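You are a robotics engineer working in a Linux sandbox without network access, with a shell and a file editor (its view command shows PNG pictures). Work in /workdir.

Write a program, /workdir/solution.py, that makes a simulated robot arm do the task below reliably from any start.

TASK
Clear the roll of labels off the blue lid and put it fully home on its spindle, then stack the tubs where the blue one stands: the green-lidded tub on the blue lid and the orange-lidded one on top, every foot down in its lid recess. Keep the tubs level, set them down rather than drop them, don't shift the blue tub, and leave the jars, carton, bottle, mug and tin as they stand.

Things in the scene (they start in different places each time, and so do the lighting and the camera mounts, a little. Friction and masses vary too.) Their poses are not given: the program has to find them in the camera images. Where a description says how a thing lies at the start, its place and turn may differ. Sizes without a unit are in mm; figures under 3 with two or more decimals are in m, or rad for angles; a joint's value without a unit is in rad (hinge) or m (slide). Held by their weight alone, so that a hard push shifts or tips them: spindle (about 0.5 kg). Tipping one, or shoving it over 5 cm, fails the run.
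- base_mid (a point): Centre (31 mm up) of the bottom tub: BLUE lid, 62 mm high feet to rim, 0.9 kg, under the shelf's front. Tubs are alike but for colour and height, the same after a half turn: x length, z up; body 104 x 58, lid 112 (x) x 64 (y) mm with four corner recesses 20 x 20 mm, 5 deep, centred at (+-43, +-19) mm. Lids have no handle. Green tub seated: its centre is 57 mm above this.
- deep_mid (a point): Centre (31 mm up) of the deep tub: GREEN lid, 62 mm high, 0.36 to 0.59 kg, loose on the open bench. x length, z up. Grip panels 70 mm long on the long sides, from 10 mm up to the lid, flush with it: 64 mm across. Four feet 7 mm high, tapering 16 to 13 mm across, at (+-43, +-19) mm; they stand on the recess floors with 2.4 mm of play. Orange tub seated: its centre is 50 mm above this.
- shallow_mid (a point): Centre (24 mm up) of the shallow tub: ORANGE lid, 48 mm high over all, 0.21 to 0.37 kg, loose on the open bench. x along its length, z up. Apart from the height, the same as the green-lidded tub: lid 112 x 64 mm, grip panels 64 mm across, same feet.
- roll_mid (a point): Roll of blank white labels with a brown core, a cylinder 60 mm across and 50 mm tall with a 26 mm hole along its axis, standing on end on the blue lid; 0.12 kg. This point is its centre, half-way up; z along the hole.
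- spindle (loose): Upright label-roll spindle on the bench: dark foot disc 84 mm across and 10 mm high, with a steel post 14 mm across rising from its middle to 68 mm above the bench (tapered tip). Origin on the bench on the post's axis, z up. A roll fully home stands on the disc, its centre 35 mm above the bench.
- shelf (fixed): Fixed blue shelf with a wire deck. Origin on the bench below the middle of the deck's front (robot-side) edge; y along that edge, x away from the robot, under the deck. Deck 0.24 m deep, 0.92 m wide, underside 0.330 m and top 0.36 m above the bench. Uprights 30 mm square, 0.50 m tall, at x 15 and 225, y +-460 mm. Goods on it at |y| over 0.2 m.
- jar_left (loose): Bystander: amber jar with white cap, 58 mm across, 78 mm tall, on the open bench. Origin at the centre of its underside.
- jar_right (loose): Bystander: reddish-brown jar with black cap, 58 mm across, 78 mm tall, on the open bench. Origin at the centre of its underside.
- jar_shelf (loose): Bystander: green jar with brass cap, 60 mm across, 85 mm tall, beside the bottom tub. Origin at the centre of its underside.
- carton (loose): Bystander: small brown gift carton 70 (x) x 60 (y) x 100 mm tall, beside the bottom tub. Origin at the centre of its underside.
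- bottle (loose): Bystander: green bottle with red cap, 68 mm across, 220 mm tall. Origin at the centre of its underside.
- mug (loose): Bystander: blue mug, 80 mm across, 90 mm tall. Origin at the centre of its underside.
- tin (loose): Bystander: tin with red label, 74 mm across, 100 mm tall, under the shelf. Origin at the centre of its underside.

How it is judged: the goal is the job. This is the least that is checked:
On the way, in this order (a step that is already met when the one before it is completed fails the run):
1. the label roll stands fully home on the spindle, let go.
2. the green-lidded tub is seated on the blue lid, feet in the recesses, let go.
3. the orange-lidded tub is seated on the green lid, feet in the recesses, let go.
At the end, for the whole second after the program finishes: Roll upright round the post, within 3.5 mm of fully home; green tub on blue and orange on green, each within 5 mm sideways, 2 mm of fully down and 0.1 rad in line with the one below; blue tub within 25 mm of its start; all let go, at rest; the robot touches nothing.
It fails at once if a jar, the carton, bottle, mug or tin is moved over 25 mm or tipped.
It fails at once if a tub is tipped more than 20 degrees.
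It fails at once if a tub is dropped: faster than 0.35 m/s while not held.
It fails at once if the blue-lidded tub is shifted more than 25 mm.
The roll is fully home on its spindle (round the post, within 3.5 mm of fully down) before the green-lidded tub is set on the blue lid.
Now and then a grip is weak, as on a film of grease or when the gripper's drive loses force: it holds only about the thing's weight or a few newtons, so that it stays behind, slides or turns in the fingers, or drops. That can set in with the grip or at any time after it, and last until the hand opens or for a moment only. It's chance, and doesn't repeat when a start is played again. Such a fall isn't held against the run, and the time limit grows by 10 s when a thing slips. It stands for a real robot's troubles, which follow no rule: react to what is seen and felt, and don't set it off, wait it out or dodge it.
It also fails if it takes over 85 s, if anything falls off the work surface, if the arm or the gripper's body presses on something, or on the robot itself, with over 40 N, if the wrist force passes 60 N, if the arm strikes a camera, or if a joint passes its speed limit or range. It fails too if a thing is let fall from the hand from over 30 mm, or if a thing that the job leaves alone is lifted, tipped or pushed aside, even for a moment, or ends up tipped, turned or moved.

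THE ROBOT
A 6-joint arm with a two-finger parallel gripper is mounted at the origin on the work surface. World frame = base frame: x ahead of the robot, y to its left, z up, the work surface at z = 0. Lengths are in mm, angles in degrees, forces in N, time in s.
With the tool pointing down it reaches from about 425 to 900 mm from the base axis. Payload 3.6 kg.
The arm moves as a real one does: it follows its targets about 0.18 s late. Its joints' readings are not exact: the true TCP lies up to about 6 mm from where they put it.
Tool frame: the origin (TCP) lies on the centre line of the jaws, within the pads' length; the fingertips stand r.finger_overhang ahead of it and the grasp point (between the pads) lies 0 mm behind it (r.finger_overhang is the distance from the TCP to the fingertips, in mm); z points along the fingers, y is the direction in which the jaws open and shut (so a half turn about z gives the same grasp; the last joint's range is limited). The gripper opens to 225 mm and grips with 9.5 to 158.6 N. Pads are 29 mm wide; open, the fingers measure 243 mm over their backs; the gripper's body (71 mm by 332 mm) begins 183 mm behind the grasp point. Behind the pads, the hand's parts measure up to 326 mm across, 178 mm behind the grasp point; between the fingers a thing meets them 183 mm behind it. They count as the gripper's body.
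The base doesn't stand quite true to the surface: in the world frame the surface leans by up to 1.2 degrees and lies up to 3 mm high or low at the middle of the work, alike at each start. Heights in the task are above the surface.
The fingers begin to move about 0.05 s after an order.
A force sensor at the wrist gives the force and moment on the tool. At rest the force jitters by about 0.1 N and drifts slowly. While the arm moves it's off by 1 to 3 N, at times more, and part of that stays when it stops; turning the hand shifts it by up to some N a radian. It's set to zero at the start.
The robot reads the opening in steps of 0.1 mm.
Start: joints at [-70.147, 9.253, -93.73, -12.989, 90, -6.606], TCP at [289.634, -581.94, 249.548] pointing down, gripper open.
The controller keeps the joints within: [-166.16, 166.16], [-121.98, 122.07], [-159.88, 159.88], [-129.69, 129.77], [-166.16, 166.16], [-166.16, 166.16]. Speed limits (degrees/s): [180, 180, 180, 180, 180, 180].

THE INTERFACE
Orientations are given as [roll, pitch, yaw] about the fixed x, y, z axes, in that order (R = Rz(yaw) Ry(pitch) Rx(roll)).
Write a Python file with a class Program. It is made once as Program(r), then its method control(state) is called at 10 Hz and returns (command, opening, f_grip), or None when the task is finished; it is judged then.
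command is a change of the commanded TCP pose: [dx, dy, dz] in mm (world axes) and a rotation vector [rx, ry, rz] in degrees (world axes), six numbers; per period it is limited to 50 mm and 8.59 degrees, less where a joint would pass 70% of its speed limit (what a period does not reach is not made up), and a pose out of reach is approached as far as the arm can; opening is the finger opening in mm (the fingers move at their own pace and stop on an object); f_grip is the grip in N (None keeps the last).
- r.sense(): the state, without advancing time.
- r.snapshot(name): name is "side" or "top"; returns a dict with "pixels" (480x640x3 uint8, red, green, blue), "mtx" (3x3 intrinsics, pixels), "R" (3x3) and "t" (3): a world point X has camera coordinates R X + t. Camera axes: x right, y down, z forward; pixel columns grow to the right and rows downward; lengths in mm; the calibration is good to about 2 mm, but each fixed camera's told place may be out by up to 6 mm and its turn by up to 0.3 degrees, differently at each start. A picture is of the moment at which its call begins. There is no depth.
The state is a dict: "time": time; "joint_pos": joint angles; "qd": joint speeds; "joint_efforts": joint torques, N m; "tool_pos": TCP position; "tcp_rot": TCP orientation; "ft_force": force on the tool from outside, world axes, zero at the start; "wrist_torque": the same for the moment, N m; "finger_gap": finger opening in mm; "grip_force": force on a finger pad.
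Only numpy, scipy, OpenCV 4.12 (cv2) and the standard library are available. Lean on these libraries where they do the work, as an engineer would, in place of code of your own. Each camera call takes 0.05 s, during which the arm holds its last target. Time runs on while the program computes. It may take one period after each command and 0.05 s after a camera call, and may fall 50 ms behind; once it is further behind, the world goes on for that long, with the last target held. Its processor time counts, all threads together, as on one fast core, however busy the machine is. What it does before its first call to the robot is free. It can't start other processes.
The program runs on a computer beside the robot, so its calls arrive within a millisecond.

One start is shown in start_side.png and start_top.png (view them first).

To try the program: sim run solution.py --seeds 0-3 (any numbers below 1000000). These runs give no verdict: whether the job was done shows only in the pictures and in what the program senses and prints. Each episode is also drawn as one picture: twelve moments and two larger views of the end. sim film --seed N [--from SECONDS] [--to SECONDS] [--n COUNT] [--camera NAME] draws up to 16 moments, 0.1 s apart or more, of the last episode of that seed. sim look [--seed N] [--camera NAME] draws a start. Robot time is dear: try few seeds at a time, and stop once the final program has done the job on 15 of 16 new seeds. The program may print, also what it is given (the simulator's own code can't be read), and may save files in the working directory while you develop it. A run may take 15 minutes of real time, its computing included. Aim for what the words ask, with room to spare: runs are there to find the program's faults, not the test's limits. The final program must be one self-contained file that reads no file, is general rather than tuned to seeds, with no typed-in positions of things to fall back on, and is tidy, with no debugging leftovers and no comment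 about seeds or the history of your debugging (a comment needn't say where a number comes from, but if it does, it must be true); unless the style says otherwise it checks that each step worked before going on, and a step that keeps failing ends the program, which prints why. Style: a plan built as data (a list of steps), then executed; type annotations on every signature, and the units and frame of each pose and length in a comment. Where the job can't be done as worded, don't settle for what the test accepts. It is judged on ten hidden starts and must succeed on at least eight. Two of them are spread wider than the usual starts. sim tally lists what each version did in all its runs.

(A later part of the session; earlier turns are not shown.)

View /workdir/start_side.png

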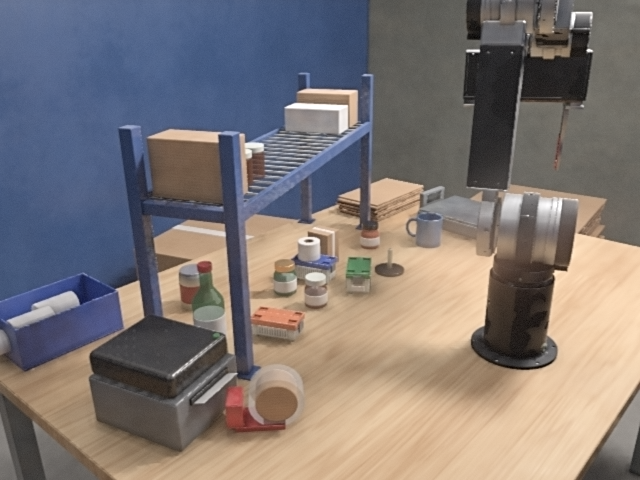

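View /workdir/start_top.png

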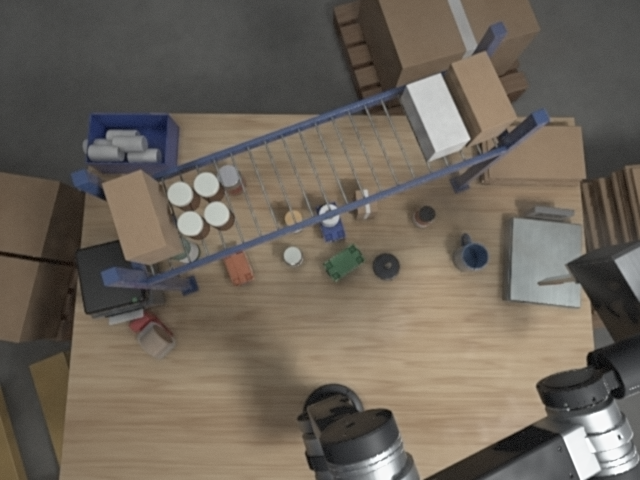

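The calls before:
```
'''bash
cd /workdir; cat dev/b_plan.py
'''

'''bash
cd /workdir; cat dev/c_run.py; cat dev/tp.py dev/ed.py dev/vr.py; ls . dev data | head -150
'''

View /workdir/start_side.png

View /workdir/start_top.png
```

```text


# ==================================================================================== planning
# The arm's link lengths (mm), fitted to its joint and TCP readings, and its joint ranges (rad).
SHOULDER_Z, UPPER_ARM, FOREARM, WRIST_SIDE, WRIST_LINK, TOOL = 279.9, 429.4, 344.54, 74.79, 240.9, 376.78
JOINT_RANGE = rad([166.1, 121.9, 159.8, 129.6, 166.1, 166.1])
# True joint angles less their readings (rad), fitted to pictures of the gripper in many postures.
JOINT_ERRORS = rad([-0.237, -0.055, -0.379, 0.169, -0.147, -0.599])
LINK_RADII = np.array([40.0] * 3 + [44.0] * 4 + [60.0] * 3 + [52.0] * 3 + [85.0])  # mm, see solve_arm

# Heights above the bench and distances, mm.
HOVER_Z = 80.0  # a thing's underside goes straight up or down below this: over the post and jars
CARRY_Z = 112.0  # of a carried thing's underside: over every bystander but the bottle
EMPTY_Z = 125.0  # of the empty fingertips while the hand travels
BODY_Z = 88.0  # the gripper's body and the wrist keep their clearance above this
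GRIP_Z = {"roll": 28.0, "green": 32.0, "orange": 27.0}  # of the TCP above the thing's underside
GRIP_SETBACKS = (-3.0, 6.0, 14.0, 22.0, 32.0)  # of the TCP from a tub's middle, towards the wrist
MIN_CLEARANCE, GOOD_CLEARANCE = 6.0, 25.0
TILTS = rad(np.r_[-45:15:5, 15:45:1.5, 45:61:3])
SKEWS = rad([0, -10, 10, -19, 19])  # a tub gripped this far askew is straightened by the jaws
NO_WAY = 1e3  # the cost of what cannot be done; other costs are roughly seconds


def world_pose(hands: Array) -> tuple[Array, Array]:
    """TCP positions (mm) and tool rotation matrices, world frame, of hand poses (N, 5)."""
    axes = put(np.diag([1.0, -1.0, -1.0]), hands * (0, 0, 0, 1, 1))
    return hands[:, :3] @ BENCH_TURN.T + BENCH_ORIGIN, BENCH_TURN @ axes.transpose(0, 2, 1)


def tool_pose(joints: Array) -> tuple[Array, Rotation]:
    """The TCP's position (mm) and the tool's rotation, world frame, at these joint angles (rad)."""
    axes = np.array([(0, 0, 1), (0, 1, 0), (0, -1, 0), (0, 1, 0), (0, 0, 1), (0, -1, 0)])
    links = ((0, 0, SHOULDER_Z), (0, 0, UPPER_ARM), (0, 0, FOREARM), (0, WRIST_SIDE, WRIST_LINK), (0, 0, 0), (0, -TOOL, 0))
    tcp, turn = np.zeros(3), np.eye(3)
    for hinge, link in zip(Rotation.from_rotvec(axes * joints[:, None]).as_matrix(), links):
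        turn = turn @ hinge
        tcp = tcp + turn @ link
    return tcp, Rotation.from_matrix(turn @ [(0, -1, 0), (0, 0, -1), (1, 0, 0)])


def solve_arm(hands: Array) -> tuple[Array, Array]:
    """Joint angles (N, 6; rad) for hand poses (N, 5), and centres (mm, bench) of balls on the links.

    Out of reach, the elbow comes out straight or fully folded.
    """
    tcp, turn = world_pose(hands)
    ahead, up = turn[:, :, 2], np.array([0.0, 0.0, 1.0])
    wrist = tcp - TOOL * ahead
    distance = np.maximum(np.hypot(wrist[:, 0], wrist[:, 1]), WRIST_SIDE + 1)
    q1 = np.arctan2(wrist[:, 1], wrist[:, 0]) - np.arcsin(WRIST_SIDE / distance)
    out = np.column_stack([np.cos(q1), np.sin(q1), 0 * q1])
    left = np.cross(up, out)
    q5 = np.arccos(np.clip(-(ahead * left).sum(1), -1, 1))
    pitch = np.arctan2(-ahead[:, 2], (ahead * out).sum(1))
    link = np.sin(pitch)[:, None] * out + np.cos(pitch)[:, None] * up
    knuckle = wrist - WRIST_LINK * link
    r, h = (knuckle * out).sum(1), knuckle[:, 2] - SHOULDER_Z
    cosine = (r * r + h * h - UPPER_ARM ** 2 - FOREARM ** 2) / (2 * UPPER_ARM * FOREARM)
    bend = np.arccos(cosine.clip(-1, 1))
    q2 = np.arctan2(r, h) - np.arctan2(FOREARM * np.sin(bend), UPPER_ARM + FOREARM * np.cos(bend))
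    q6 = np.arctan2((turn[:, :, 0] * np.cross(ahead, link)).sum(1), (turn[:, :, 0] * link).sum(1))
    elbow = UPPER_ARM * np.sin(q2)[:, None] * out + (SHOULDER_Z + UPPER_ARM * np.cos(q2))[:, None] * up
    forearm_end = knuckle - WRIST_SIDE * left
    balls = ([wrist + s * ahead for s in (-35, 0, 40)] + [wrist - s * link for s in (50, 95, 140, 185)]
             + [knuckle - s * left for s in (15, 65, 115)]
             + [forearm_end + s * (elbow - forearm_end) for s in (0.25, 0.5, 0.75)] + [elbow + 35 * left])
    joints = np.column_stack([q1, q2, -bend, wrap(pitch - q2 - bend), q5, q6])
    return joints, (np.stack(balls, axis=1) - BENCH_ORIGIN) @ BENCH_TURN


def joint_margin(joints: Array) -> Array:
    """How far (degrees) each posture (N, 6; rad) is from a joint's limit or a singularity."""
    to_limit = (JOINT_RANGE - np.abs(joints - JOINT_ERRORS)).min(1)
    return np.degrees(np.min([to_limit, rad(65) - np.abs(joints[:, 4] - np.pi / 2), -joints[:, 2] - rad(20)], axis=0))


def finger_boxes(opening: float) -> list[Box]:
    """The two fingers (mm, hand frame) at this opening (mm)."""
    return [((-PAD_WIDTH / 2, y, -FINGER_TIP), (PAD_WIDTH / 2, y + FINGER_THICKNESS, BODY[0][2]))
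            for y in (opening / 2, -opening / 2 - FINGER_THICKNESS)]


def arm_solids(hand: Array, opening: float) -> list[Array]:
    """Corners (mm, bench) of convex solids that cover the hand and the links near it."""
    balls = solve_arm(hand[None])[1][0]
    globe = np.vstack([ring(1, 0), ring(0.7, 0.7, 8), ring(0.7, -0.7, 8), [(0, 0, 1), (0, 0, -1)]])
    links = [np.vstack([balls[k] + LINK_RADII[k] * globe for k in ends]) for ends in ((0, 2), (3, 6), (7, 9), (10, 13))]
    return links + [put(corners(box), hand) for box in (BODY, *finger_boxes(opening))]


def block(place: Array, box: Box, radius: float = 0.0) -> Array:
    """An upright obstacle, mm and rad, bench: centre x y z, yaw, half sizes x y z, radius round them."""
    centre = compose(place, pose(*np.mean(box, axis=0)))
    return np.r_[centre[:4], np.ptp(box, axis=0) / 2, radius]


def thing_blocks(thing: str, place: Array) -> list[Array]:
    """The obstacles that stand for a thing at a pose."""
    radius, top = RADIUS[thing], HEIGHT[thing]
    if thing in HALF_LENGTH:
        return [block(place, ((-HALF_LENGTH[thing], -radius, 0), (HALF_LENGTH[thing], radius, top)))]
    cylinders = {"bottle": [(radius, BOTTLE_SHOULDER), (BOTTLE_NECK, top)],
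                 "spindle": [(radius, DISC_HEIGHT), (7, top)]}.get(thing, [(radius, top)])
    return [block(place, ((0, 0, 0), (0, 0, z)), r) for r, z in cylinders]


def distance_to(blocks: Array, points: Array) -> Array:
    """Signed distance (mm) from each bench point (..., 3) to the nearest of the obstacles."""
    px, py, pz = np.moveaxis(points, -1, 0).astype(np.float32, order="C")
    nearest = np.full(px.shape, 1e3, np.float32)
    for x, y, z, yaw, half_x, half_y, half_z, radius in blocks.tolist():
        c, s, dx, dy = float(np.cos(yaw)), float(np.sin(yaw)), px - x, py - y
        u, v = np.abs(c * dx + s * dy) - half_x, np.abs(c * dy - s * dx) - half_y
        level = np.sqrt(np.maximum(u, 0) ** 2 + np.maximum(v, 0) ** 2) - radius
        upright = np.abs(pz - z) - half_z
        outside = np.sqrt(np.maximum(level, 0) ** 2 + np.maximum(upright, 0) ** 2)
        nearest = np.minimum(nearest, outside + np.minimum(np.maximum(level, upright), 0))
    return nearest


BODY_POINTS = np.unique(np.vstack([  # mm, hand frame: the body's edges and the middle of its underside
    lattice((-35.5, 35.5), (-166, 166), np.linspace(178, 321, 11)),
    lattice(np.linspace(-35.5, 35.5, 6), (-166, 166), (178, 321)),
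    lattice((-35.5, 0, 35.5), np.linspace(-166, 166, 15), 178),
    lattice((-35.5, 35.5), np.linspace(-166, 166, 9), (247, 321))]), axis=0)


def finger_points(opening: float) -> Array:
    """Points (mm, hand frame) on the backs of the fingers at this opening (mm)."""
    back = opening / 2 + FINGER_THICKNESS
    return lattice((-PAD_WIDTH / 2, PAD_WIDTH / 2), (-back, back), (-FINGER_TIP, 10, 32, 55, 80, 110, 145))


def travel_time(start: Array, end: Array) -> Array:
    """Roughly how long (s) the hand takes between poses."""
    change = np.abs(end - start)
    return np.maximum(np.linalg.norm(change[..., :3], axis=-1) / 320, change[..., 3:].max(-1) / rad(65))


def drawn_back(hands: Array, rise: Any) -> Array:
    """Hand poses moved back along the fingers until they are `rise` mm higher."""
    offset = np.zeros(hands.shape)
    offset[..., 0], offset[..., 2] = -rise * np.tan(hands[..., 4].clip(-0.7, 0.7)), rise
    return compose(hands, offset)


def hovering(hands: Array, thing: str) -> Array:
    """Hand poses that hold the thing where it stands, raised straight up until it is free."""
    raised = hands.copy()
    raised[..., 2] = np.maximum(hands[..., 2] + RECESS_DEPTH + 7, HOVER_Z + GRIP_Z[thing])
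    return raised


def carrying(hands: Array, thing: str) -> Array:
    """Hand poses that hold the thing where it stands, taken on from hovering to carrying height."""
    raised = hovering(hands, thing)
    return drawn_back(raised, np.maximum(CARRY_Z + GRIP_Z[thing] - raised[..., 2], 0))


def backed_off(hands: Array, thing: str) -> Array:
    """Hand poses that grip the thing, drawn back until the fingertips are clear above it."""
    return drawn_back(hands, np.maximum(EMPTY_Z - hands[..., 2], HEIGHT[thing] - GRIP_Z[thing] + 14) + 18)


def hand_for(places: Array, holds: Array) -> Array:
    """The hand poses that put the thing at `places`. A hold is the offset from hand to thing."""
    turned = places - holds * (0, 0, 0, 1, 0)
    turned[..., 3] = wrap(turned[..., 3])
    return compose(turned, -holds * (1, 1, 1, 0, 1))


def width_held(thing: str, holds: Array) -> Array:
    """The thing's width (mm) between the jaws: a tub is held by its panels or by its ends."""
    return 2.0 * np.where(np.abs(holds[..., 3]) > 1, HALF_LENGTH.get(thing, 0), RADIUS[thing])


@dataclass(frozen=True)
class Leg:
    """One carry of a thing: the hand poses (bench frame) that grip it and that let it go."""
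    grip: Array
    release: Array
    hold: Array  # the offset (mm, rad) that takes the hand's pose to the thing's


class Planner:
    """Chooses grips and routes for moving one thing among the others."""

    def __init__(self, places: dict[str, Array], thing: str, eyes: list[Array]) -> None:
        """`places` are the poses of all things, `eyes` the cameras' centres (mm); bench frame."""
        self.places, self.thing, self.eyes = places, thing, eyes
        shelf = places["shelf"]
        margins = [((0, y, 0), (900, y + 500, 170)) for y in (530, -1030)]  # equipment at the bench's ends
        self.tall = np.array([block(shelf, box) for box in (DECK, *UPRIGHTS[:2], *GOODS)]
                             + thing_blocks("bottle", places["bottle"]) + [block(pose(), box) for box in margins])
        self.base = np.array([block(pose(), ((0, 0, 0), (0, 0, 720)), 135)])
        self.column = np.array([block(pose(), ((0, 0, 0), (0, 0, SHOULDER_Z)), 62)])
        self.low = {name: thing_blocks(name, place) for name, place in places.items() if name != "shelf"}

    def things(self, *but: str) -> Array:
        """The obstacles that stand for all loose things but the named ones."""
        return np.array([part for name, parts in self.low.items() if name not in but for part in parts])

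    def room(self, hands: Array) -> Array:
        """The clearance (mm) of body and arm at each hand pose; a joint near its limit counts too."""
        joints, balls = solve_arm(hands)
        margin, clearance = joint_margin(joints), np.full(len(hands), -NO_WAY)
        ok = margin > 0
        body, balls = put(BODY_POINTS, hands[ok]), balls[ok]
        lowest = np.minimum(body[..., 2].min(1), (balls[..., 2] - LINK_RADII).min(1))
        clearance[ok] = np.min([distance_to(np.vstack([self.tall, self.base]), body).min(1),
                                (distance_to(self.tall, balls) - LINK_RADII).min(1),
                                distance_to(self.column, balls[:, 7:10]).min(1) - LINK_RADII[7],
                                lowest - BODY_Z, MIN_CLEARANCE + 3 * (margin[ok] - 1.5)], axis=0)
        return clearance

    def width_at(self, hands: Array, holds: Array) -> Array:
        """The opening (mm) at which the fingers just pass the thing as it stands, maybe askew."""
        skew = np.abs(wrap(self.places[self.thing][3] - hands[..., 3] - holds[..., 3], np.pi)) * (self.thing in TUBS)
        return np.round(width_held(self.thing, holds) / np.cos(skew) + 2 * (np.abs(holds[..., 0]) + 35) * np.tan(skew))

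    def finger_room(self, hands: Array, openings: Array, *but: str) -> Array:
        """The clearance (mm) of the fingers from all things but the named ones; openings in mm."""
        clearance = np.zeros(len(hands))
        for opening in np.unique(openings):
            points = put(finger_points(opening), hands[openings == opening])
            clearance[openings == opening] = distance_to(self.things(self.thing, *but), points).min(-1)
        return clearance

    def sight(self, hands: Array) -> Array:
        """The share of the held thing's top that the gripper's body leaves in the cameras' sight."""
        top = ring(22, HEIGHT[self.thing] - GRIP_Z[self.thing], 6) + hands[:, None, :3]
        body = np.array([block(pose(), BODY), block(pose(), ((0, 0, 321), (0, 0, 440)), 42)])
        axes = put(np.eye(3), hands * (0, 0, 0, 1, 1))
        shares = []
        for eye in self.eyes:
            ray = (eye - top) / np.linalg.norm(eye - top, axis=-1, keepdims=True)
            line = (top - hands[:, None, :3])[:, :, None] + ray[:, :, None] * np.arange(150, 480, 30)[:, None]
            shares.append((distance_to(body, np.einsum("nij,nabj->nabi", axes, line)).min(-1) > 5).mean(-1))
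        return np.average(shares, axis=0, weights=(3, 1))

    def grip_cost(self, hands: Array, widths: Array, *but: str) -> Array:
        """The cost of gripping or releasing a width (mm) at each hand pose, with coming and going."""
        layout = hands.shape[:-1]
        hands, widths = hands.reshape(-1, 5), np.broadcast_to(widths, layout).ravel()
        cost = np.abs(hands[:, 4])
        tightest, alive = np.full(len(hands), NO_WAY), np.arange(len(hands))
        above = hovering(hands, self.thing)
        for phase in (hands, above, carrying(hands, self.thing), backed_off(hands, self.thing), (hands + above) / 2):
            tightest[alive] = np.minimum(tightest[alive], self.room(phase[alive]))
            alive = alive[tightest[alive] >= MIN_CLEARANCE]
        cost += np.where(tightest < MIN_CLEARANCE, NO_WAY, 6 * ramp(tightest, GOOD_CLEARANCE, MIN_CLEARANCE) ** 2)
        fingers = self.finger_room(hands[alive], widths[alive] + 16, *but)
        cost[alive] += 0.5 * np.maximum(12 - fingers, 0) + 1.5 * np.maximum(4 - fingers, 0)
        return cost.reshape(layout)

    def holds(self) -> tuple[Array, Array]:
        """The ways to hold the thing, as offsets (mm, rad) from the hand to it, and their costs."""
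        holds = lattice(GRIP_SETBACKS if self.thing in TUBS else 0, 0, -GRIP_Z[self.thing], 0, -TILTS)
        holds[:, 0] *= -np.sign(holds[:, 4])
        costs = 0.15 * np.abs(holds[:, 0])  # held off its middle, a tub turns if the grip weakens
        if self.thing in TUBS:  # by its ends, with the pads crossing the lid's middle
            ends = lattice(0, 0, -GRIP_Z[self.thing], (-np.pi / 2, np.pi / 2), -TILTS[np.abs(TILTS) < 0.7])
            ends[:, 0] = (HEIGHT[self.thing] - LID[2] / 2 + ends[:, 2]) * np.tan(ends[:, 4])
            holds, costs = np.vstack([holds, ends]), np.r_[costs, np.full(len(ends), 5.0)]
        return holds, costs

    def legs(self, hand: Array, goal: Array, target: str) -> list[Leg]:
        """The cheapest way to bring the thing to the pose `goal` on `target`, from the pose `hand`.

        If no one hold suits both ends, the thing is set down on the way and gripped anew.
        """
        place, (holds, hold_costs) = self.places[self.thing], self.holds()
        turns = rad(np.arange(0, 360, 12)) if self.thing == "roll" else np.array([0, np.pi])
        below = ("blue", "green") if place[2] > 30 else ("spindle",) if self.thing == "roll" else ()
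        releases = hand_for(lattice(*goal[:3], goal[3] + turns, 0), holds[:, None])  # (holds, turns, 5)
        last = self.grip_cost(releases, width_held(self.thing, holds[:, None]), target)
        for count in (1, len(SKEWS)):
            skews = np.repeat(SKEWS[:count], len(turns))
            grips = hand_for(lattice(*place[:3], place[3] + np.tile(turns, count) + skews, 0), holds[:, None])
            first = self.grip_cost(grips, self.width_at(grips, holds[:, None]), *below)
            first += hold_costs[:, None] / 2 + 20 * np.abs(skews)
            if first.min() < 6 or place[2] > 30 or self.thing == "roll":
                break
        first += travel_time(hand, grips)
        last += hold_costs[:, None] / 2
        last[last < NO_WAY] += 4 * (1 - self.sight(hovering(releases[last < NO_WAY], self.thing)))
        if self.thing == "roll" and place[2] > 30:  # the fingers belong beside the blue tub's long sides
            first += 8 * np.maximum(np.abs(wrap(grips[..., 3] - self.places["blue"][3], np.pi)) - rad(12), 0)
        direct = first[:, :, None] + last[:, None] + travel_time(grips[:, :, None], releases[:, None])
        k, i, j = np.unravel_index(np.argmin(direct), direct.shape)
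        best, cost = [Leg(grips[k, i], releases[k, j], holds[k])], direct.min()
        regrip = 5.0  # s
        if max(first.min(), last.min()) < NO_WAY and cost > first.min() + last.min() + regrip + 2:
            ends = []
            for hands, costs in ((grips, first), (releases, last)):
                order = np.argsort(costs.min(1))
                ks = np.concatenate([order[holds[order, 3] == yaw][:7:2] for yaw in np.unique(holds[:, 3])])
                ks = ks[costs[ks].min(1) < costs.min() + 6]
                turn = costs[ks].argmin(1)
                ends.append((hands[ks, turn], holds[ks], costs[ks, turn]))
            staged, staged_cost = self.staged_legs(*ends)
            if staged_cost + regrip < cost:
                best, cost = staged, staged_cost
        if cost >= NO_WAY:
            raise Failure(f"no grip on the {self.thing} is within reach and clear of the shelf")
        return best

    def free_spots(self) -> Array:
        """Positions (x, y; mm, bench) where the thing can stand at any turn, well clear of the rest."""
        spots = lattice(np.arange(280, 620, 35), np.arange(-420, 421, 50), 5)
        need = np.hypot(HALF_LENGTH.get(self.thing, 40), RADIUS[self.thing]) + 35
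        return spots[distance_to(np.vstack([self.things(self.thing), self.tall]), spots) > need, :2]

    def staged_legs(self, *ends: tuple[Array, Array, Array]) -> tuple[list[Leg], float]:
        """Two legs that meet at a free spot, and their cost.

        `ends` give the choices for the first grip and the last release: hand poses, holds, costs.
        """
        stops = np.array([pose(*spot, 0, yaw) for spot in self.free_spots() for yaw in rad(np.arange(-120, 121, 20))])
        hands = [hand_for(stops[:, None], holds) for _, holds, _ in ends]  # (stops, choices, 5)
        costs = [cost + travel_time(end, there) for (end, _, cost), there in zip(ends, hands)]
        for cost, there in zip(costs, hands):
            cost[joint_margin(solve_arm(there.reshape(-1, 5))[0]).reshape(cost.shape) < 3] = NO_WAY
        bound = costs[0].min(1) + costs[1].min(1)
        best, best_cost = [], NO_WAY
        for batch in np.array_split(np.argsort(bound), len(stops) // 40 + 1):
            if bound[batch].min() + 1.5 >= best_cost:
                break
            down, up = [cost[batch] + self.grip_cost(there[batch], width_held(self.thing, holds))
                        for cost, there, (_, holds, _) in zip(costs, hands, ends)]
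            turning = travel_time(hands[0][batch][:, :, None], hands[1][batch][:, None])
            total = down[:, :, None] + up[:, None] + turning
            k, a, b = np.unravel_index(np.argmin(total), total.shape)
            if total.min() < best_cost:
                best = [Leg(ends[0][0][a], hands[0][batch[k], a], ends[0][1][a]),
                        Leg(hands[1][batch[k], b], ends[1][0][b], ends[1][1][b])]
                best_cost = total.min()
        return best, best_cost

    def travel_room(self, hands: Array, opening: float, hold: Optional[Array]) -> Array:
        """The clearance (mm) at each hand pose of the robot and, given its hold, of the thing."""
        points, others = put(finger_points(opening), hands), self.things()
        if hold is not None:
            half, width = HALF_LENGTH.get(self.thing, RADIUS[self.thing]), RADIUS[self.thing]
            held = lattice(np.linspace(-half, half, 5), (-width, 0, width), (0, HEIGHT[self.thing]))
            points, others = np.hstack([points, put(held, compose(hands, hold))]), self.things(self.thing)
        others = others[others[:, 2] + others[:, 6] > 95]  # the rest are lower than any route
        return np.min([self.room(hands), distance_to(others, points).min(1) + 14,
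                       distance_to(np.vstack([self.tall, self.base]), points).min(1)], axis=0)

    def route(self, start: Array, end: Array, opening: float, hold: Optional[Array] = None) -> list[Array]:
        """Hand poses to pass through in straight lines from `start` up to `end`."""
        at_ends = self.travel_room(np.array([start, end]), opening, hold).min()
        for attempt, need in enumerate((18.0, 11.0, MIN_CLEARANCE, MIN_CLEARANCE)):  # mm
            path = self.roadmap(start, end, lambda hands: self.travel_room(hands, opening, hold)
                                - min(need, at_ends - 2), hold is None, np.random.default_rng(attempt))
            if path:
                return path
        raise Failure("no clear route for the hand")

    @staticmethod
    def roadmap(start: Array, end: Array, spare: Callable[[Array], Array], may_tilt: bool,
                rng: np.random.Generator) -> list[Array]:
        """The quickest path by random via poses along which `spare` (mm) stays positive, or none.

        Edges are checked lazily: only those of the path that looks best so far.
        """
        def passable(a: Array, b: Array) -> bool:
            return bool(spare(np.linspace(a, b, 3 + int(24 * travel_time(a, b)))).min() >= 0)

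        if passable(start, end):
            return [end]
        share = (rng.uniform(-0.3, 1.3, (600, 1)) + rng.normal(0, 0.15, (600, 5))).clip(0, 1)
        scatter = rng.normal(0, 1, (600, 5)) * rng.uniform(0.1, 1, (600, 1))
        vias = start + share * (end - start) + scatter * pose(110, 90, 60, 0.5, 0.3 * may_tilt)
        vias[::3, :2] *= rng.uniform(0.55, 1, (200, 1))  # there is room nearer to the base
        vias[:, 2] = np.maximum(vias[:, 2], min(start[2], end[2]))
        nodes = np.vstack([start, end, vias[spare(vias) > 2][:120]])
        times = travel_time(nodes[:, None], nodes[None])
        costs, checked = times + 0.15 * times ** 2 + 0.35, set()
        for k in (0, 1):  # most edges that fail do so near an end, where room is tight
            trials = nodes[k] + np.array([0.04, 0.12, 0.25, 0.5])[:, None, None] * (nodes - nodes[k])
            blocked = spare(trials.reshape(-1, 5)).reshape(4, -1).min(0) < 0
            costs[k, blocked] = costs[blocked, k] = np.inf
        while len(checked) < 150:
            previous = dijkstra(costs, indices=1, return_predecessors=True)[1]
            if previous[0] < 0:
                break
            path = [0]
            while path[-1] != 1:
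                path.append(int(previous[path[-1]]))
            for a, b in zip(path, path[1:]):
                if (a, b) not in checked:
                    checked.add((a, b))
                    if not passable(nodes[a], nodes[b]):
                        costs[a, b] = costs[b, a] = np.inf
                        break
            else:
                return list(nodes[path[1:]])
        return []
```

```text


# ====================================================================================== moving
Command = tuple[Array, float, float]  # pose change (mm and degrees, world), opening (mm), grip (N)
Action = Generator[Command, None, Any]  # yields one command per control period
PERIOD = 0.1  # s
FAST, CARRY, NEAR, CREEP = 420.0, 300.0, 160.0, 3.5  # mm/s
TURN_SPEED, JOINT_SPEED = rad(70), rad(95)  # rad/s
FIRM = {"roll": 25.0, "green": 60.0, "orange": 50.0}  # N, the grip while carrying
LIGHT = {"roll": 10.0, "green": 20.0, "orange": 16.0}  # N: yields before anything is strained
TOUCH = 2.0  # N, the rise in upward force that means contact


class Arm:
    """Moves the hand through poses in the bench frame as the top camera sees it."""

    def __init__(self, state: dict[str, Any]) -> None:
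        self.state = state
        self.error = np.zeros(3)  # mm, bench: where the TCP is seen less where the joints put it
        self.tcp = np.array(state["tool_pos"], float)  # mm, world, as commanded
        self.turn = Rotation.from_euler("xyz", state["tcp_rot"], degrees=True)  # world, as commanded
        self.hand = self.actual()  # the pose commanded last
        self.opening, self.grip = float(state["finger_gap"]), 20.0  # mm, N
        self.holding = 0.0  # mm: the width of what the jaws hold, if anything

    def actual(self) -> Array:
        """The hand's pose now (bench frame)."""
        tcp, turn = tool_pose(rad(self.state["joint_pos"]) + JOINT_ERRORS)
        heading = turn.as_matrix()[:, 0] @ BENCH_TURN
        return pose(*(tcp - BENCH_ORIGIN) @ BENCH_TURN + self.error,
                    np.arctan2(heading[1], heading[0]), np.arcsin(heading[2]))

    def position(self) -> Array:
        return self.actual()[:3]

    def step(self, hand: Array) -> Action:
        """Command a nearby hand pose for one period."""
        joints = solve_arm(hand[None] - pose(*self.error))[0]
        if joint_margin(joints)[0] < 0:
            raise Failure("the next pose is out of reach")
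        tcp, turn = tool_pose(joints[0] - JOINT_ERRORS)
        change = np.r_[tcp - self.tcp, (turn * self.turn.inv()).as_rotvec(degrees=True)]
        self.hand, self.tcp, self.turn = hand.copy(), tcp, turn
        yield change, self.opening, self.grip
        if self.state["finger_gap"] < self.holding - 10:
            self.holding = 0.0
            raise Failure("it slipped out of the fingers")

    def wait(self, periods: int) -> Action:
        """Hold still."""
        for _ in range(periods):
            yield from self.step(self.hand)

    def settle(self) -> Action:
        """Wait until the arm has caught up with its target."""
        for _ in range(8):
            if np.abs(self.state["qd"]).max() < 0.8 and np.linalg.norm(self.position() - self.hand[:3]) < 1.5:
                break
            yield from self.wait(1)

    def line(self, goal: Array, speed: float) -> Array:
        """Hand poses, one per period, in a straight line to `goal`, easing in and out; mm/s."""
        change = goal - self.hand
        joints = solve_arm(np.linspace(self.hand, goal, 21))[0]
        cruise = max(np.linalg.norm(change[:3]) / speed, np.linalg.norm(change[3:]) / TURN_SPEED,
                     20 * np.abs(np.diff(joints, axis=0)).max() / JOINT_SPEED, 1e-3)  # s
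        ease = min(0.15 + speed / 2000, np.sqrt(cruise * 0.3))  # s
        count = int(np.ceil((max(cruise, ease) + ease) / PERIOD))
        times = (np.arange(count) + 0.5) * PERIOD
        shares = np.cumsum(np.minimum(np.minimum(times, times[::-1]) / ease, 1))
        return self.hand + shares[:, None] / shares[-1] * change

    def move(self, goals: Iterable[Array], speed: float) -> Action:
        """Go through the hand poses in straight lines, at up to `speed` mm/s."""
        for goal in goals:
            if np.abs(goal - self.hand).max() > 1e-3:
                for hand in self.line(goal, speed):
                    yield from self.step(hand)

    def lower(self, floor: float, speed: float) -> Generator[Command, None, bool]:
        """Go down at `speed` mm/s until something is touched (True) or the TCP is at `floor` mm."""
        free, waited = self.state["ft_force"][2], 0
        while waited < 2:
            waited += self.hand[2] <= floor
            yield from self.step(self.hand - pose(z=np.clip(self.hand[2] - floor, 0, speed * PERIOD)))
            push = self.state["ft_force"][2] - free
            DEBUG.append((round(self.position()[2], 1), round(push, 1)))
            if push > TOUCH:
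                yield from self.step(pose(*self.hand[:2], self.position()[2] - 0.4, *self.hand[3:]))
                DEBUG.append((round(self.position()[2], 1), round(self.state["ft_force"][2] - free, 1)))
                return True
            free += 0.15 * push  # follow the sensor's drift
        return False

    def set_jaws(self, opening: float) -> Action:
        """Move the fingers to `opening` (mm) and wait until they are there or have stopped."""
        self.opening = opening
        yield from self.wait(1)
        for _ in range(20):
            before = self.state["finger_gap"]
            yield from self.wait(1)
            if min(abs(self.state["finger_gap"] - before) * 3, abs(self.state["finger_gap"] - opening)) < 1.5:
                break


DEBUG = []
def dbg(self, *a):
    np.set_printoptions(precision=1, suppress=True, linewidth=200)
    print("%.1f" % self.arm.state["time"], *a)
DEG = pose(1, 1, 1, 57.3, 57.3)


# ===================================================================================== the job
@dataclass(frozen=True)
class Step:
    """Put `thing` on `target`, its underside `rise` mm above the target's."""
    thing: str
    target: str
    rise: float
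    tries: int = 4


PLAN = [Step("roll", "spindle", DISC_HEIGHT),
        Step("green", "blue", HEIGHT["blue"] - RECESS_DEPTH),
        Step("orange", "green", HEIGHT["green"] - RECESS_DEPTH)]


class Program:
    """Surveys the bench, then carries out the PLAN, checking each step and retrying it if need be."""

    def __init__(self, r: Any) -> None:
        self.robot = r
        self.arm = Arm(r.sense())
        self.first: list[View] = []  # the top and side views of the start
        self.recent: list[list[View]] = []  # the views taken since the present target was cleared
        self.places: dict[str, Array] = {}  # poses, bench frame
        self.script = self.run()

    def control(self, state: dict[str, Any]) -> Optional[Command]:
        self.arm.state = state
        return next(self.script, None)

    def run(self) -> Action:
        try:
            self.first = [View(name, self.robot.snapshot(name)) for name in TOP + SIDE]
            self.places = survey(self.first)
            dbg(self, {k: v * DEG for k, v in self.places.items() if k in TUBS + ("roll", "spindle")}, self.first[1].shift)
            for step in PLAN:
                yield from self.carry_out(step)
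            yield from self.arm.settle()
            dump(self)
            print("Done: the roll is home and the tubs are stacked.")
        except Failure as failure:
            dump(self)
            print(f"Stopped: {failure}.")

    def carry_out(self, step: Step) -> Action:
        """Do one step, finding the thing anew after each try that fails."""
        for attempt in range(1, step.tries + 1):
            try:
                if attempt > 1:
                    yield from self.recover(step)
                yield from self.transfer(step)
                return
            except Failure as failure:
                print(f"{step.thing} on {step.target}, try {attempt}: {failure}", self.arm.state["time"])
        raise Failure(f"could not put the {step.thing} on the {step.target} in {step.tries} tries")

    # ----------------------------------------------------------------------------------- looks
    def look(self) -> Generator[Command, None, list[View]]:
        """Top and side views with the arm at rest, and with the shelf and the arm marked as blocking."""
        yield from self.arm.settle()
        views = [View(first.name, self.robot.snapshot(first.name), first) for first in self.first]
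        self.arm.state = self.robot.sense()
        solids = shelf_solids(self.places["shelf"]) + arm_solids(self.arm.actual(), self.arm.state["finger_gap"])
        for view in views:
            view.hide(solids)
        self.recent.append(views)
        return views

    def locate_hand(self, top: View) -> None:
        """Correct the arm's readings by where the top camera sees the gripper's casing."""
        hand = self.arm.actual()
        top = copy.copy(top)
        top.hidden = np.zeros_like(top.hidden)
        fit = fit_outline([top], "hand", hand, pose(7, 7, 0, 0.004))
        dbg(self, "hand", hand * DEG, fit.place[:2] - hand[:2], self.arm.error, fit.support, fit.sigma)
        if fit.support["top"] > 0.35:
            self.arm.error[:2] += fit.place[:2] - hand[:2]
            self.arm.hand[:2] += fit.place[:2] - hand[:2]

    def locate_target(self, target: str) -> Array:
        """Refit the target in the clearest recent pictures; returns the side camera's shift (px) there."""
        points = put(shape(target) * (1, 1, 0), self.places[target] + pose(z=shape(target)[:, 2].max()))
        points = np.linspace(points, np.roll(points, 3, axis=0), 6).reshape(-1, 3)
        views = [min(reversed(same), key=lambda view: view.sample(view.hidden, points).mean()) for same in zip(*self.recent)]
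        guess = match(views, target, self.places[target][None], pose(6, 6, yaw=0.1 * (target in TUBS)))[0] if target == "blue" else self.places[target]
        fit = fit_outline(views, target, guess, pose(6, 6, 0, 0.08), 1.0)
        dbg(self, "target", target, offset_between(self.places[target], fit.place) * DEG, fit.shift, fit.support, fit.sigma * DEG)
        SAVE.append(("target", target, views, fit))
        self.places[target] = fit.place
        return fit.shift

    def measure(self, views: list[View], thing: str, guess: Array, prior: Array, shift: Array) -> Fit:
        """Fit a thing near the target, where the side camera is out by `shift` (px)."""
        side = copy.copy(views[1])
        side.shift = side.shift + shift
        fit = fit_outline([views[0], side], thing, guess, prior, 0.15)
        dbg(self, "  fit", thing, offset_between(guess, fit.place) * DEG, {k: round(v, 2) for k, v in fit.support.items()}, fit.sigma * DEG)
        SAVE.append(("held", thing, [views[0], side], fit))
        return fit

    # --------------------------------------------------------------------------------- actions
    def transfer(self, step: Step) -> Action:
        """Pick the thing up, by way of a free spot if the hand must change its hold, and seat it."""
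        thing, arm = step.thing, self.arm
        planner = Planner(self.places, thing, [view.centre for view in self.first])
        legs = planner.legs(arm.hand, self.places[step.target] + pose(z=step.rise), step.target)
        dbg(self, thing, [(l.grip * DEG, l.release * DEG, l.hold * DEG) for l in legs])
        yield from self.approach(planner, legs[0])
        for leg, following in zip(legs, legs[1:]):
            yield from self.take(thing, leg)
            yield from arm.move(planner.route(arm.hand, carrying(leg.release, thing), arm.holding, leg.hold), CARRY)
            yield from self.set_aside(thing, leg)
            if abs(leg.release[3] - following.grip[3]) < 0.1:
                yield from arm.move([following.grip], NEAR)
            else:
                yield from arm.move([backed_off(leg.release, thing)], NEAR)
                yield from self.approach(Planner(self.places, thing, planner.eyes), following)
        yield from self.take(thing, legs[-1])
        shift = yield from self.seat(planner, step, legs[-1])
        yield from self.verify(step, shift)

    def approach(self, planner: Planner, leg: Leg) -> Action:
        """Bring the open fingers to either side of the thing."""
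        arm, thing = self.arm, planner.thing
        arm.opening = self.opening_for(planner, leg.grip, leg.hold)
        above = backed_off(leg.grip, thing)
        yield from arm.move(planner.route(arm.hand, above, max(arm.opening, 100.0)), FAST)
        self.locate_hand((yield from self.look())[0])
        if abs(arm.state["finger_gap"] - arm.opening) > 2:
            yield from arm.set_jaws(arm.opening)
        yield from arm.move([above], NEAR)
        yield from arm.move([leg.grip], NEAR)

    @staticmethod
    def opening_for(planner: Planner, hand: Array, hold: Array) -> float:
        """The opening (mm) that shares the free room between the thing and its neighbours."""
        width = width_held(planner.thing, hold[None])
        room = planner.finger_room(hand[None], width, "blue", "spindle", *(("green",) if hand[2] > 100 else ()))[0]
        return float(width[0] + 2 * np.clip(0.55 * room, 5, 12))

    def take(self, thing: str, leg: Leg) -> Action:
        """Close the fingers on the thing and lift it to carrying height."""
        arm, width = self.arm, float(width_held(thing, leg.hold))
        yield from arm.wait(2)
        arm.grip = FIRM[thing]
        f0 = arm.state["ft_force"]
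        dbg(self, "pre", (arm.actual() - leg.grip) * DEG)
        yield from arm.set_jaws(0.0)
        dbg(self, "grip", (arm.actual() - leg.grip) * DEG, arm.state["finger_gap"], arm.state["grip_force"], arm.state["ft_force"] - f0)
        if not -4 < arm.state["finger_gap"] - width < 9:
            raise Failure(f"the jaws closed to {arm.state['finger_gap']:.0f} mm, not {width:.0f}")
        arm.holding = width
        yield from arm.move([hovering(leg.grip, thing), carrying(leg.grip, thing)], NEAR)
        dbg(self, "lifted", arm.state["finger_gap"], arm.state["grip_force"], arm.state["ft_force"] - f0)

    def let_go(self, opening: float) -> Action:
        """Open the fingers to `opening` (mm)."""
        self.arm.holding = 0.0
        yield from self.arm.set_jaws(opening)

    def set_aside(self, thing: str, leg: Leg) -> Action:
        """Stand the thing on the bench."""
        arm = self.arm
        yield from arm.move([hovering(leg.release, thing), leg.release + pose(z=4)], NEAR)
        arm.grip = LIGHT[thing]
        yield from arm.settle()
        DEBUG.clear()
        touched = yield from arm.lower(leg.release[2] - 6, CREEP)
        dbg(self, "aside", touched, arm.position()[2] - leg.release[2], DEBUG[-4:])
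        self.places[thing] = compose(leg.release, leg.hold)
        yield from self.let_go(arm.holding + 24)

    def seat(self, planner: Planner, step: Step, leg: Leg) -> Generator[Command, None, Array]:
        """Carry the thing over its target, line it up by sight, lower it home and let go."""
        arm, thing, hold = self.arm, step.thing, leg.hold
        route = planner.route(arm.hand, carrying(leg.release, thing), arm.holding, hold)
        yield from arm.move(route, CARRY)
        yield from arm.move([hovering(leg.release, thing)], NEAR)
        shift = self.locate_target(step.target)
        goal = self.places[step.target] + pose(z=step.rise)
        views = yield from self.look()
        fit = self.measure(views, thing, compose(arm.actual(), hold), pose(6, 4, 3, 0.012, 0.03 * (thing in TUBS)), shift)
        seen = offset_between(arm.actual(), fit.place)
        goal[3] = fit.place[3] + (wrap(goal[3] - fit.place[3], np.pi) if thing in TUBS else 0)
        release = hand_for(goal, pose(*seen[:2], hold[2], seen[3], hold[4]))
        dbg(self, "correct", offset_between(leg.release, release) * DEG)
        yield from arm.move([hovering(release, thing)], NEAR)
        arm.grip = LIGHT[thing]
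        DEBUG.clear()
        if thing == "roll":
            tip = release[2] + HEIGHT["spindle"] - DISC_HEIGHT
            yield from arm.move([release + pose(z=tip - release[2] + 4)], NEAR)
            yield from arm.settle()
            touched = yield from arm.lower(tip - 10, 20.0)
            if not touched:
                touched = yield from arm.lower(release[2] + 5, 50.0)
        else:
            yield from arm.move([release + pose(z=RECESS_DEPTH + 3)], NEAR)
            touched = False
        if not touched:
            yield from arm.settle()
            touched = yield from arm.lower(release[2] - 6, CREEP)
        dbg(self, "touch", touched, arm.position()[2] - release[2], [(float(a), float(b)) for a, b in DEBUG[-4:]], max(b for a, b in DEBUG[:-2]))
        self.places[thing] = goal
        yield from self.let_go(self.opening_for(planner, release, hold))
        yield from arm.move([backed_off(arm.hand, thing)], NEAR)
        return shift

    def verify(self, step: Step, shift: Array) -> Action:
        self.recent = self.recent[-2:] if step.thing == "roll" else []
        views = yield from self.look()
        self.locate_hand(views[0])
        fit = self.measure(views, step.thing, self.places[step.thing], pose(5, 5, 5, 0.05, 0.02), shift)

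    def recover(self, step: Step) -> Action:
        raise Failure("no recovery")
        yield

SAVE = []

def dump(self):
    import pickle
    out = [(k, t, [(v.name, v.shot, v.shift, v.wood, np.packbits(v.hidden)) for v in vs], f.place, f.shift) for k, t, vs, f in SAVE[:22]]
    pickle.dump(out, open("/workdir/data/run_%d_%d.pkl" % tuple(self.places["shelf"][:2] + 1000 * self.first[0].centre[:2] % 1000), "wb"))
import sys,time,pickle,numpy as np
src=open('dev/a_see.py').read()+open('dev/b_plan.py').read()
open('dev/ab.py','w').write(src); sys.path.insert(0,'dev')
from ab import *
np.set_printoptions(precision=0,suppress=True,linewidth=200)
o=pickle.load(open('data/out.pkl','rb'));D=pose(1,1,1,57.3,57.3)
eyes=[np.array([350,40,1300.]),np.array([-455,1155,730.])]
h0=pose(289.6,-578,258,rad(-63.5),0);print(np.degrees(solve_arm(h0[None])[0]))
for k,P in o.items():
    if len(sys.argv)>1 and str(k) not in sys.argv: continue
    P=dict(P);h=h0;s='';t=time.process_time();T=0
    try:
      for th,tg,dz in (('roll','spindle',10),('green','blue',57),('orange','green',57)):
        pl=Planner(P,th,eyes);goal=P[tg]+pose(z=dz);L=pl.legs(h,goal,tg)
        R=pl.route(h,backed_off(L[0].grip,th),90);n=[len(R)];T+=sum(travel_time(a,b)+.35 for a,b in zip([h]+R,R))
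        for l in L:
            a=carrying(l.grip,th);R=pl.route(a,carrying(l.release,th),float(width_held(th,l.hold)),l.hold);n.append(len(R));T+=sum(travel_time(a,b)+.35 for a,b in zip([a]+R,R))
        ends=np.array([L[0].grip,L[-1].release]);c=np.minimum(pl.room(hovering(ends,th)),pl.room(ends))
        s+=f' |{th[0]} {"E" if L[0].hold[3] else "R" if len(L)>1 else " "} {L[0].grip[3:]*57.3}{L[-1].release[3:]*57.3}{L[0].hold[0]:.0f},{L[-1].hold[0]:.0f} c{c} f{pl.finger_room(ends[:1],width_held(th,L[0].hold[None])+16,"blue")} s{pl.sight(hovering(ends[1:],th))*10} {n}'
        h=backed_off(L[-1].release,th);P[th]=goal
    except Failure as e: s+=f' {h*D} {L[0].grip*D} '+' FAIL '+th+' '+str(e)
    print(k,'%.1f %.0f'%(time.process_time()-t,T),s)
class Ed:
    def __init__(s,f): s.f='/workdir/dev/'+f; s.s=open(s.f).read()
    def rep(s,a,b,n=1):
        assert s.s.count(a)>=1,a
        assert n==0 or s.s.count(a)==n,(s.s.count(a),a)
        s.s=s.s.replace(a,b); return s
    def cut(s,a,b,new):
        i=s.s.index(a); j=s.s.index(b,i) if b else len(s.s); s.s=s.s[:i]+new+s.s[j:]; return s
    def save(s): open(s.f,'w').write(s.s)
import sys,pickle,glob; sys.path.insert(0,'dev')
from sol import *
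def views(vs):
    o=[]
    for n,shot,sh,wood,hid in vs:
        class F: pass
        f=F();f.shift=sh;f.wood=wood;v=View(n,shot,f);v.hidden=np.unpackbits(hid).reshape(480,640);o.append(v)
    return o
def tiles(rec):
    k,th,vs,place,sh=rec;T=[]
    for v in views(vs):
        p,n=outline(v,th,place);uv=v.project(put(p,place))+(sh if v.name=='side' else 0);c=uv.mean(0).astype(int)-28
        im=v.shot['pixels'][...,::-1].copy()
        im=cv2.resize(im[c[1]:c[1]+56,c[0]:c[0]+56],None,fx=6,fy=6,interpolation=cv2.INTER_CUBIC)
        im=cv2.convertScaleAbs(im,alpha=130/im.mean())
        h=cv2.resize(v.hidden[c[1]:c[1]+56,c[0]:c[0]+56],None,fx=6,fy=6,interpolation=0)
        cv2.drawContours(im,cv2.findContours(h,cv2.RETR_LIST,1)[0],-1,(255,0,255))
        for q in (uv-c+.5)*6-.5: cv2.circle(im,tuple(q.round().astype(int)),1,(0,255,255))
        cv2.putText(im,k+th,(3,14),0,.5,(0,0,255));T.append(im)
    return T
if __name__=='__main__':
    T=[]
    for f in sys.argv[1:]:
        for rec in pickle.load(open(f,'rb')): T+=tiles(rec)
    T+=[T[0]*0]*(-len(T)%6)
    cv2.imwrite('dev/z.png',np.vstack([np.hstack(T[i:i+6]) for i in range(0,len(T),6)]))
.:
data
dev
pics
start_side.png
start_top.png

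data:
cal0.pkl
kin.pkl
out.pkl
run_1094_658.pkl
run_939_912.pkl
run_998_409.pkl
s000.pkl
s001.pkl
s002.pkl
s003.pkl
s004.pkl
s005.pkl
s006.pkl
s007.pkl
s008.pkl
s009.pkl
s010.pkl
s011.pkl
s012.pkl
s013.pkl
s014.pkl
s015.pkl
s016.pkl
s017.pkl
s018.pkl
s019.pkl
s020.pkl
s021.pkl
s022.pkl
s023.pkl
s024.pkl
s025.pkl
s026.pkl
s027.pkl
s028.pkl
s029.pkl
s030.pkl
s031.pkl
s032.pkl
s033.pkl
s034.pkl
s035.pkl
s036.pkl
s037.pkl
s038.pkl
s039.pkl
s040.pkl
s041.pkl
s042.pkl
s043.pkl
s044.pkl
s045.pkl
s046.pkl
s047.pkl
s048.pkl
s049.pkl
s050.pkl
s051.pkl
s052.pkl
s053.pkl
s054.pkl
s055.pkl
s056.pkl
s057.pkl
s058.pkl
s059.pkl

dev:
a_see.py
ab.py
b_plan.py
bundle.py
c_run.py
cal.py
cal_tail.py
ed.py
fit.py
k_side.png
k_top.png
kin.py
m_side0.png
m_side1.png
m_top0.png
m_top1.png
mk.sh
mont.py
o0.png
o1.png
o2.png
o3.png
ow.png
p1_vision.py
probe.py
salv.py
sol.py
touch.py
tp.py
tv.py
v.py
vr.py
z.png
z2.png
```

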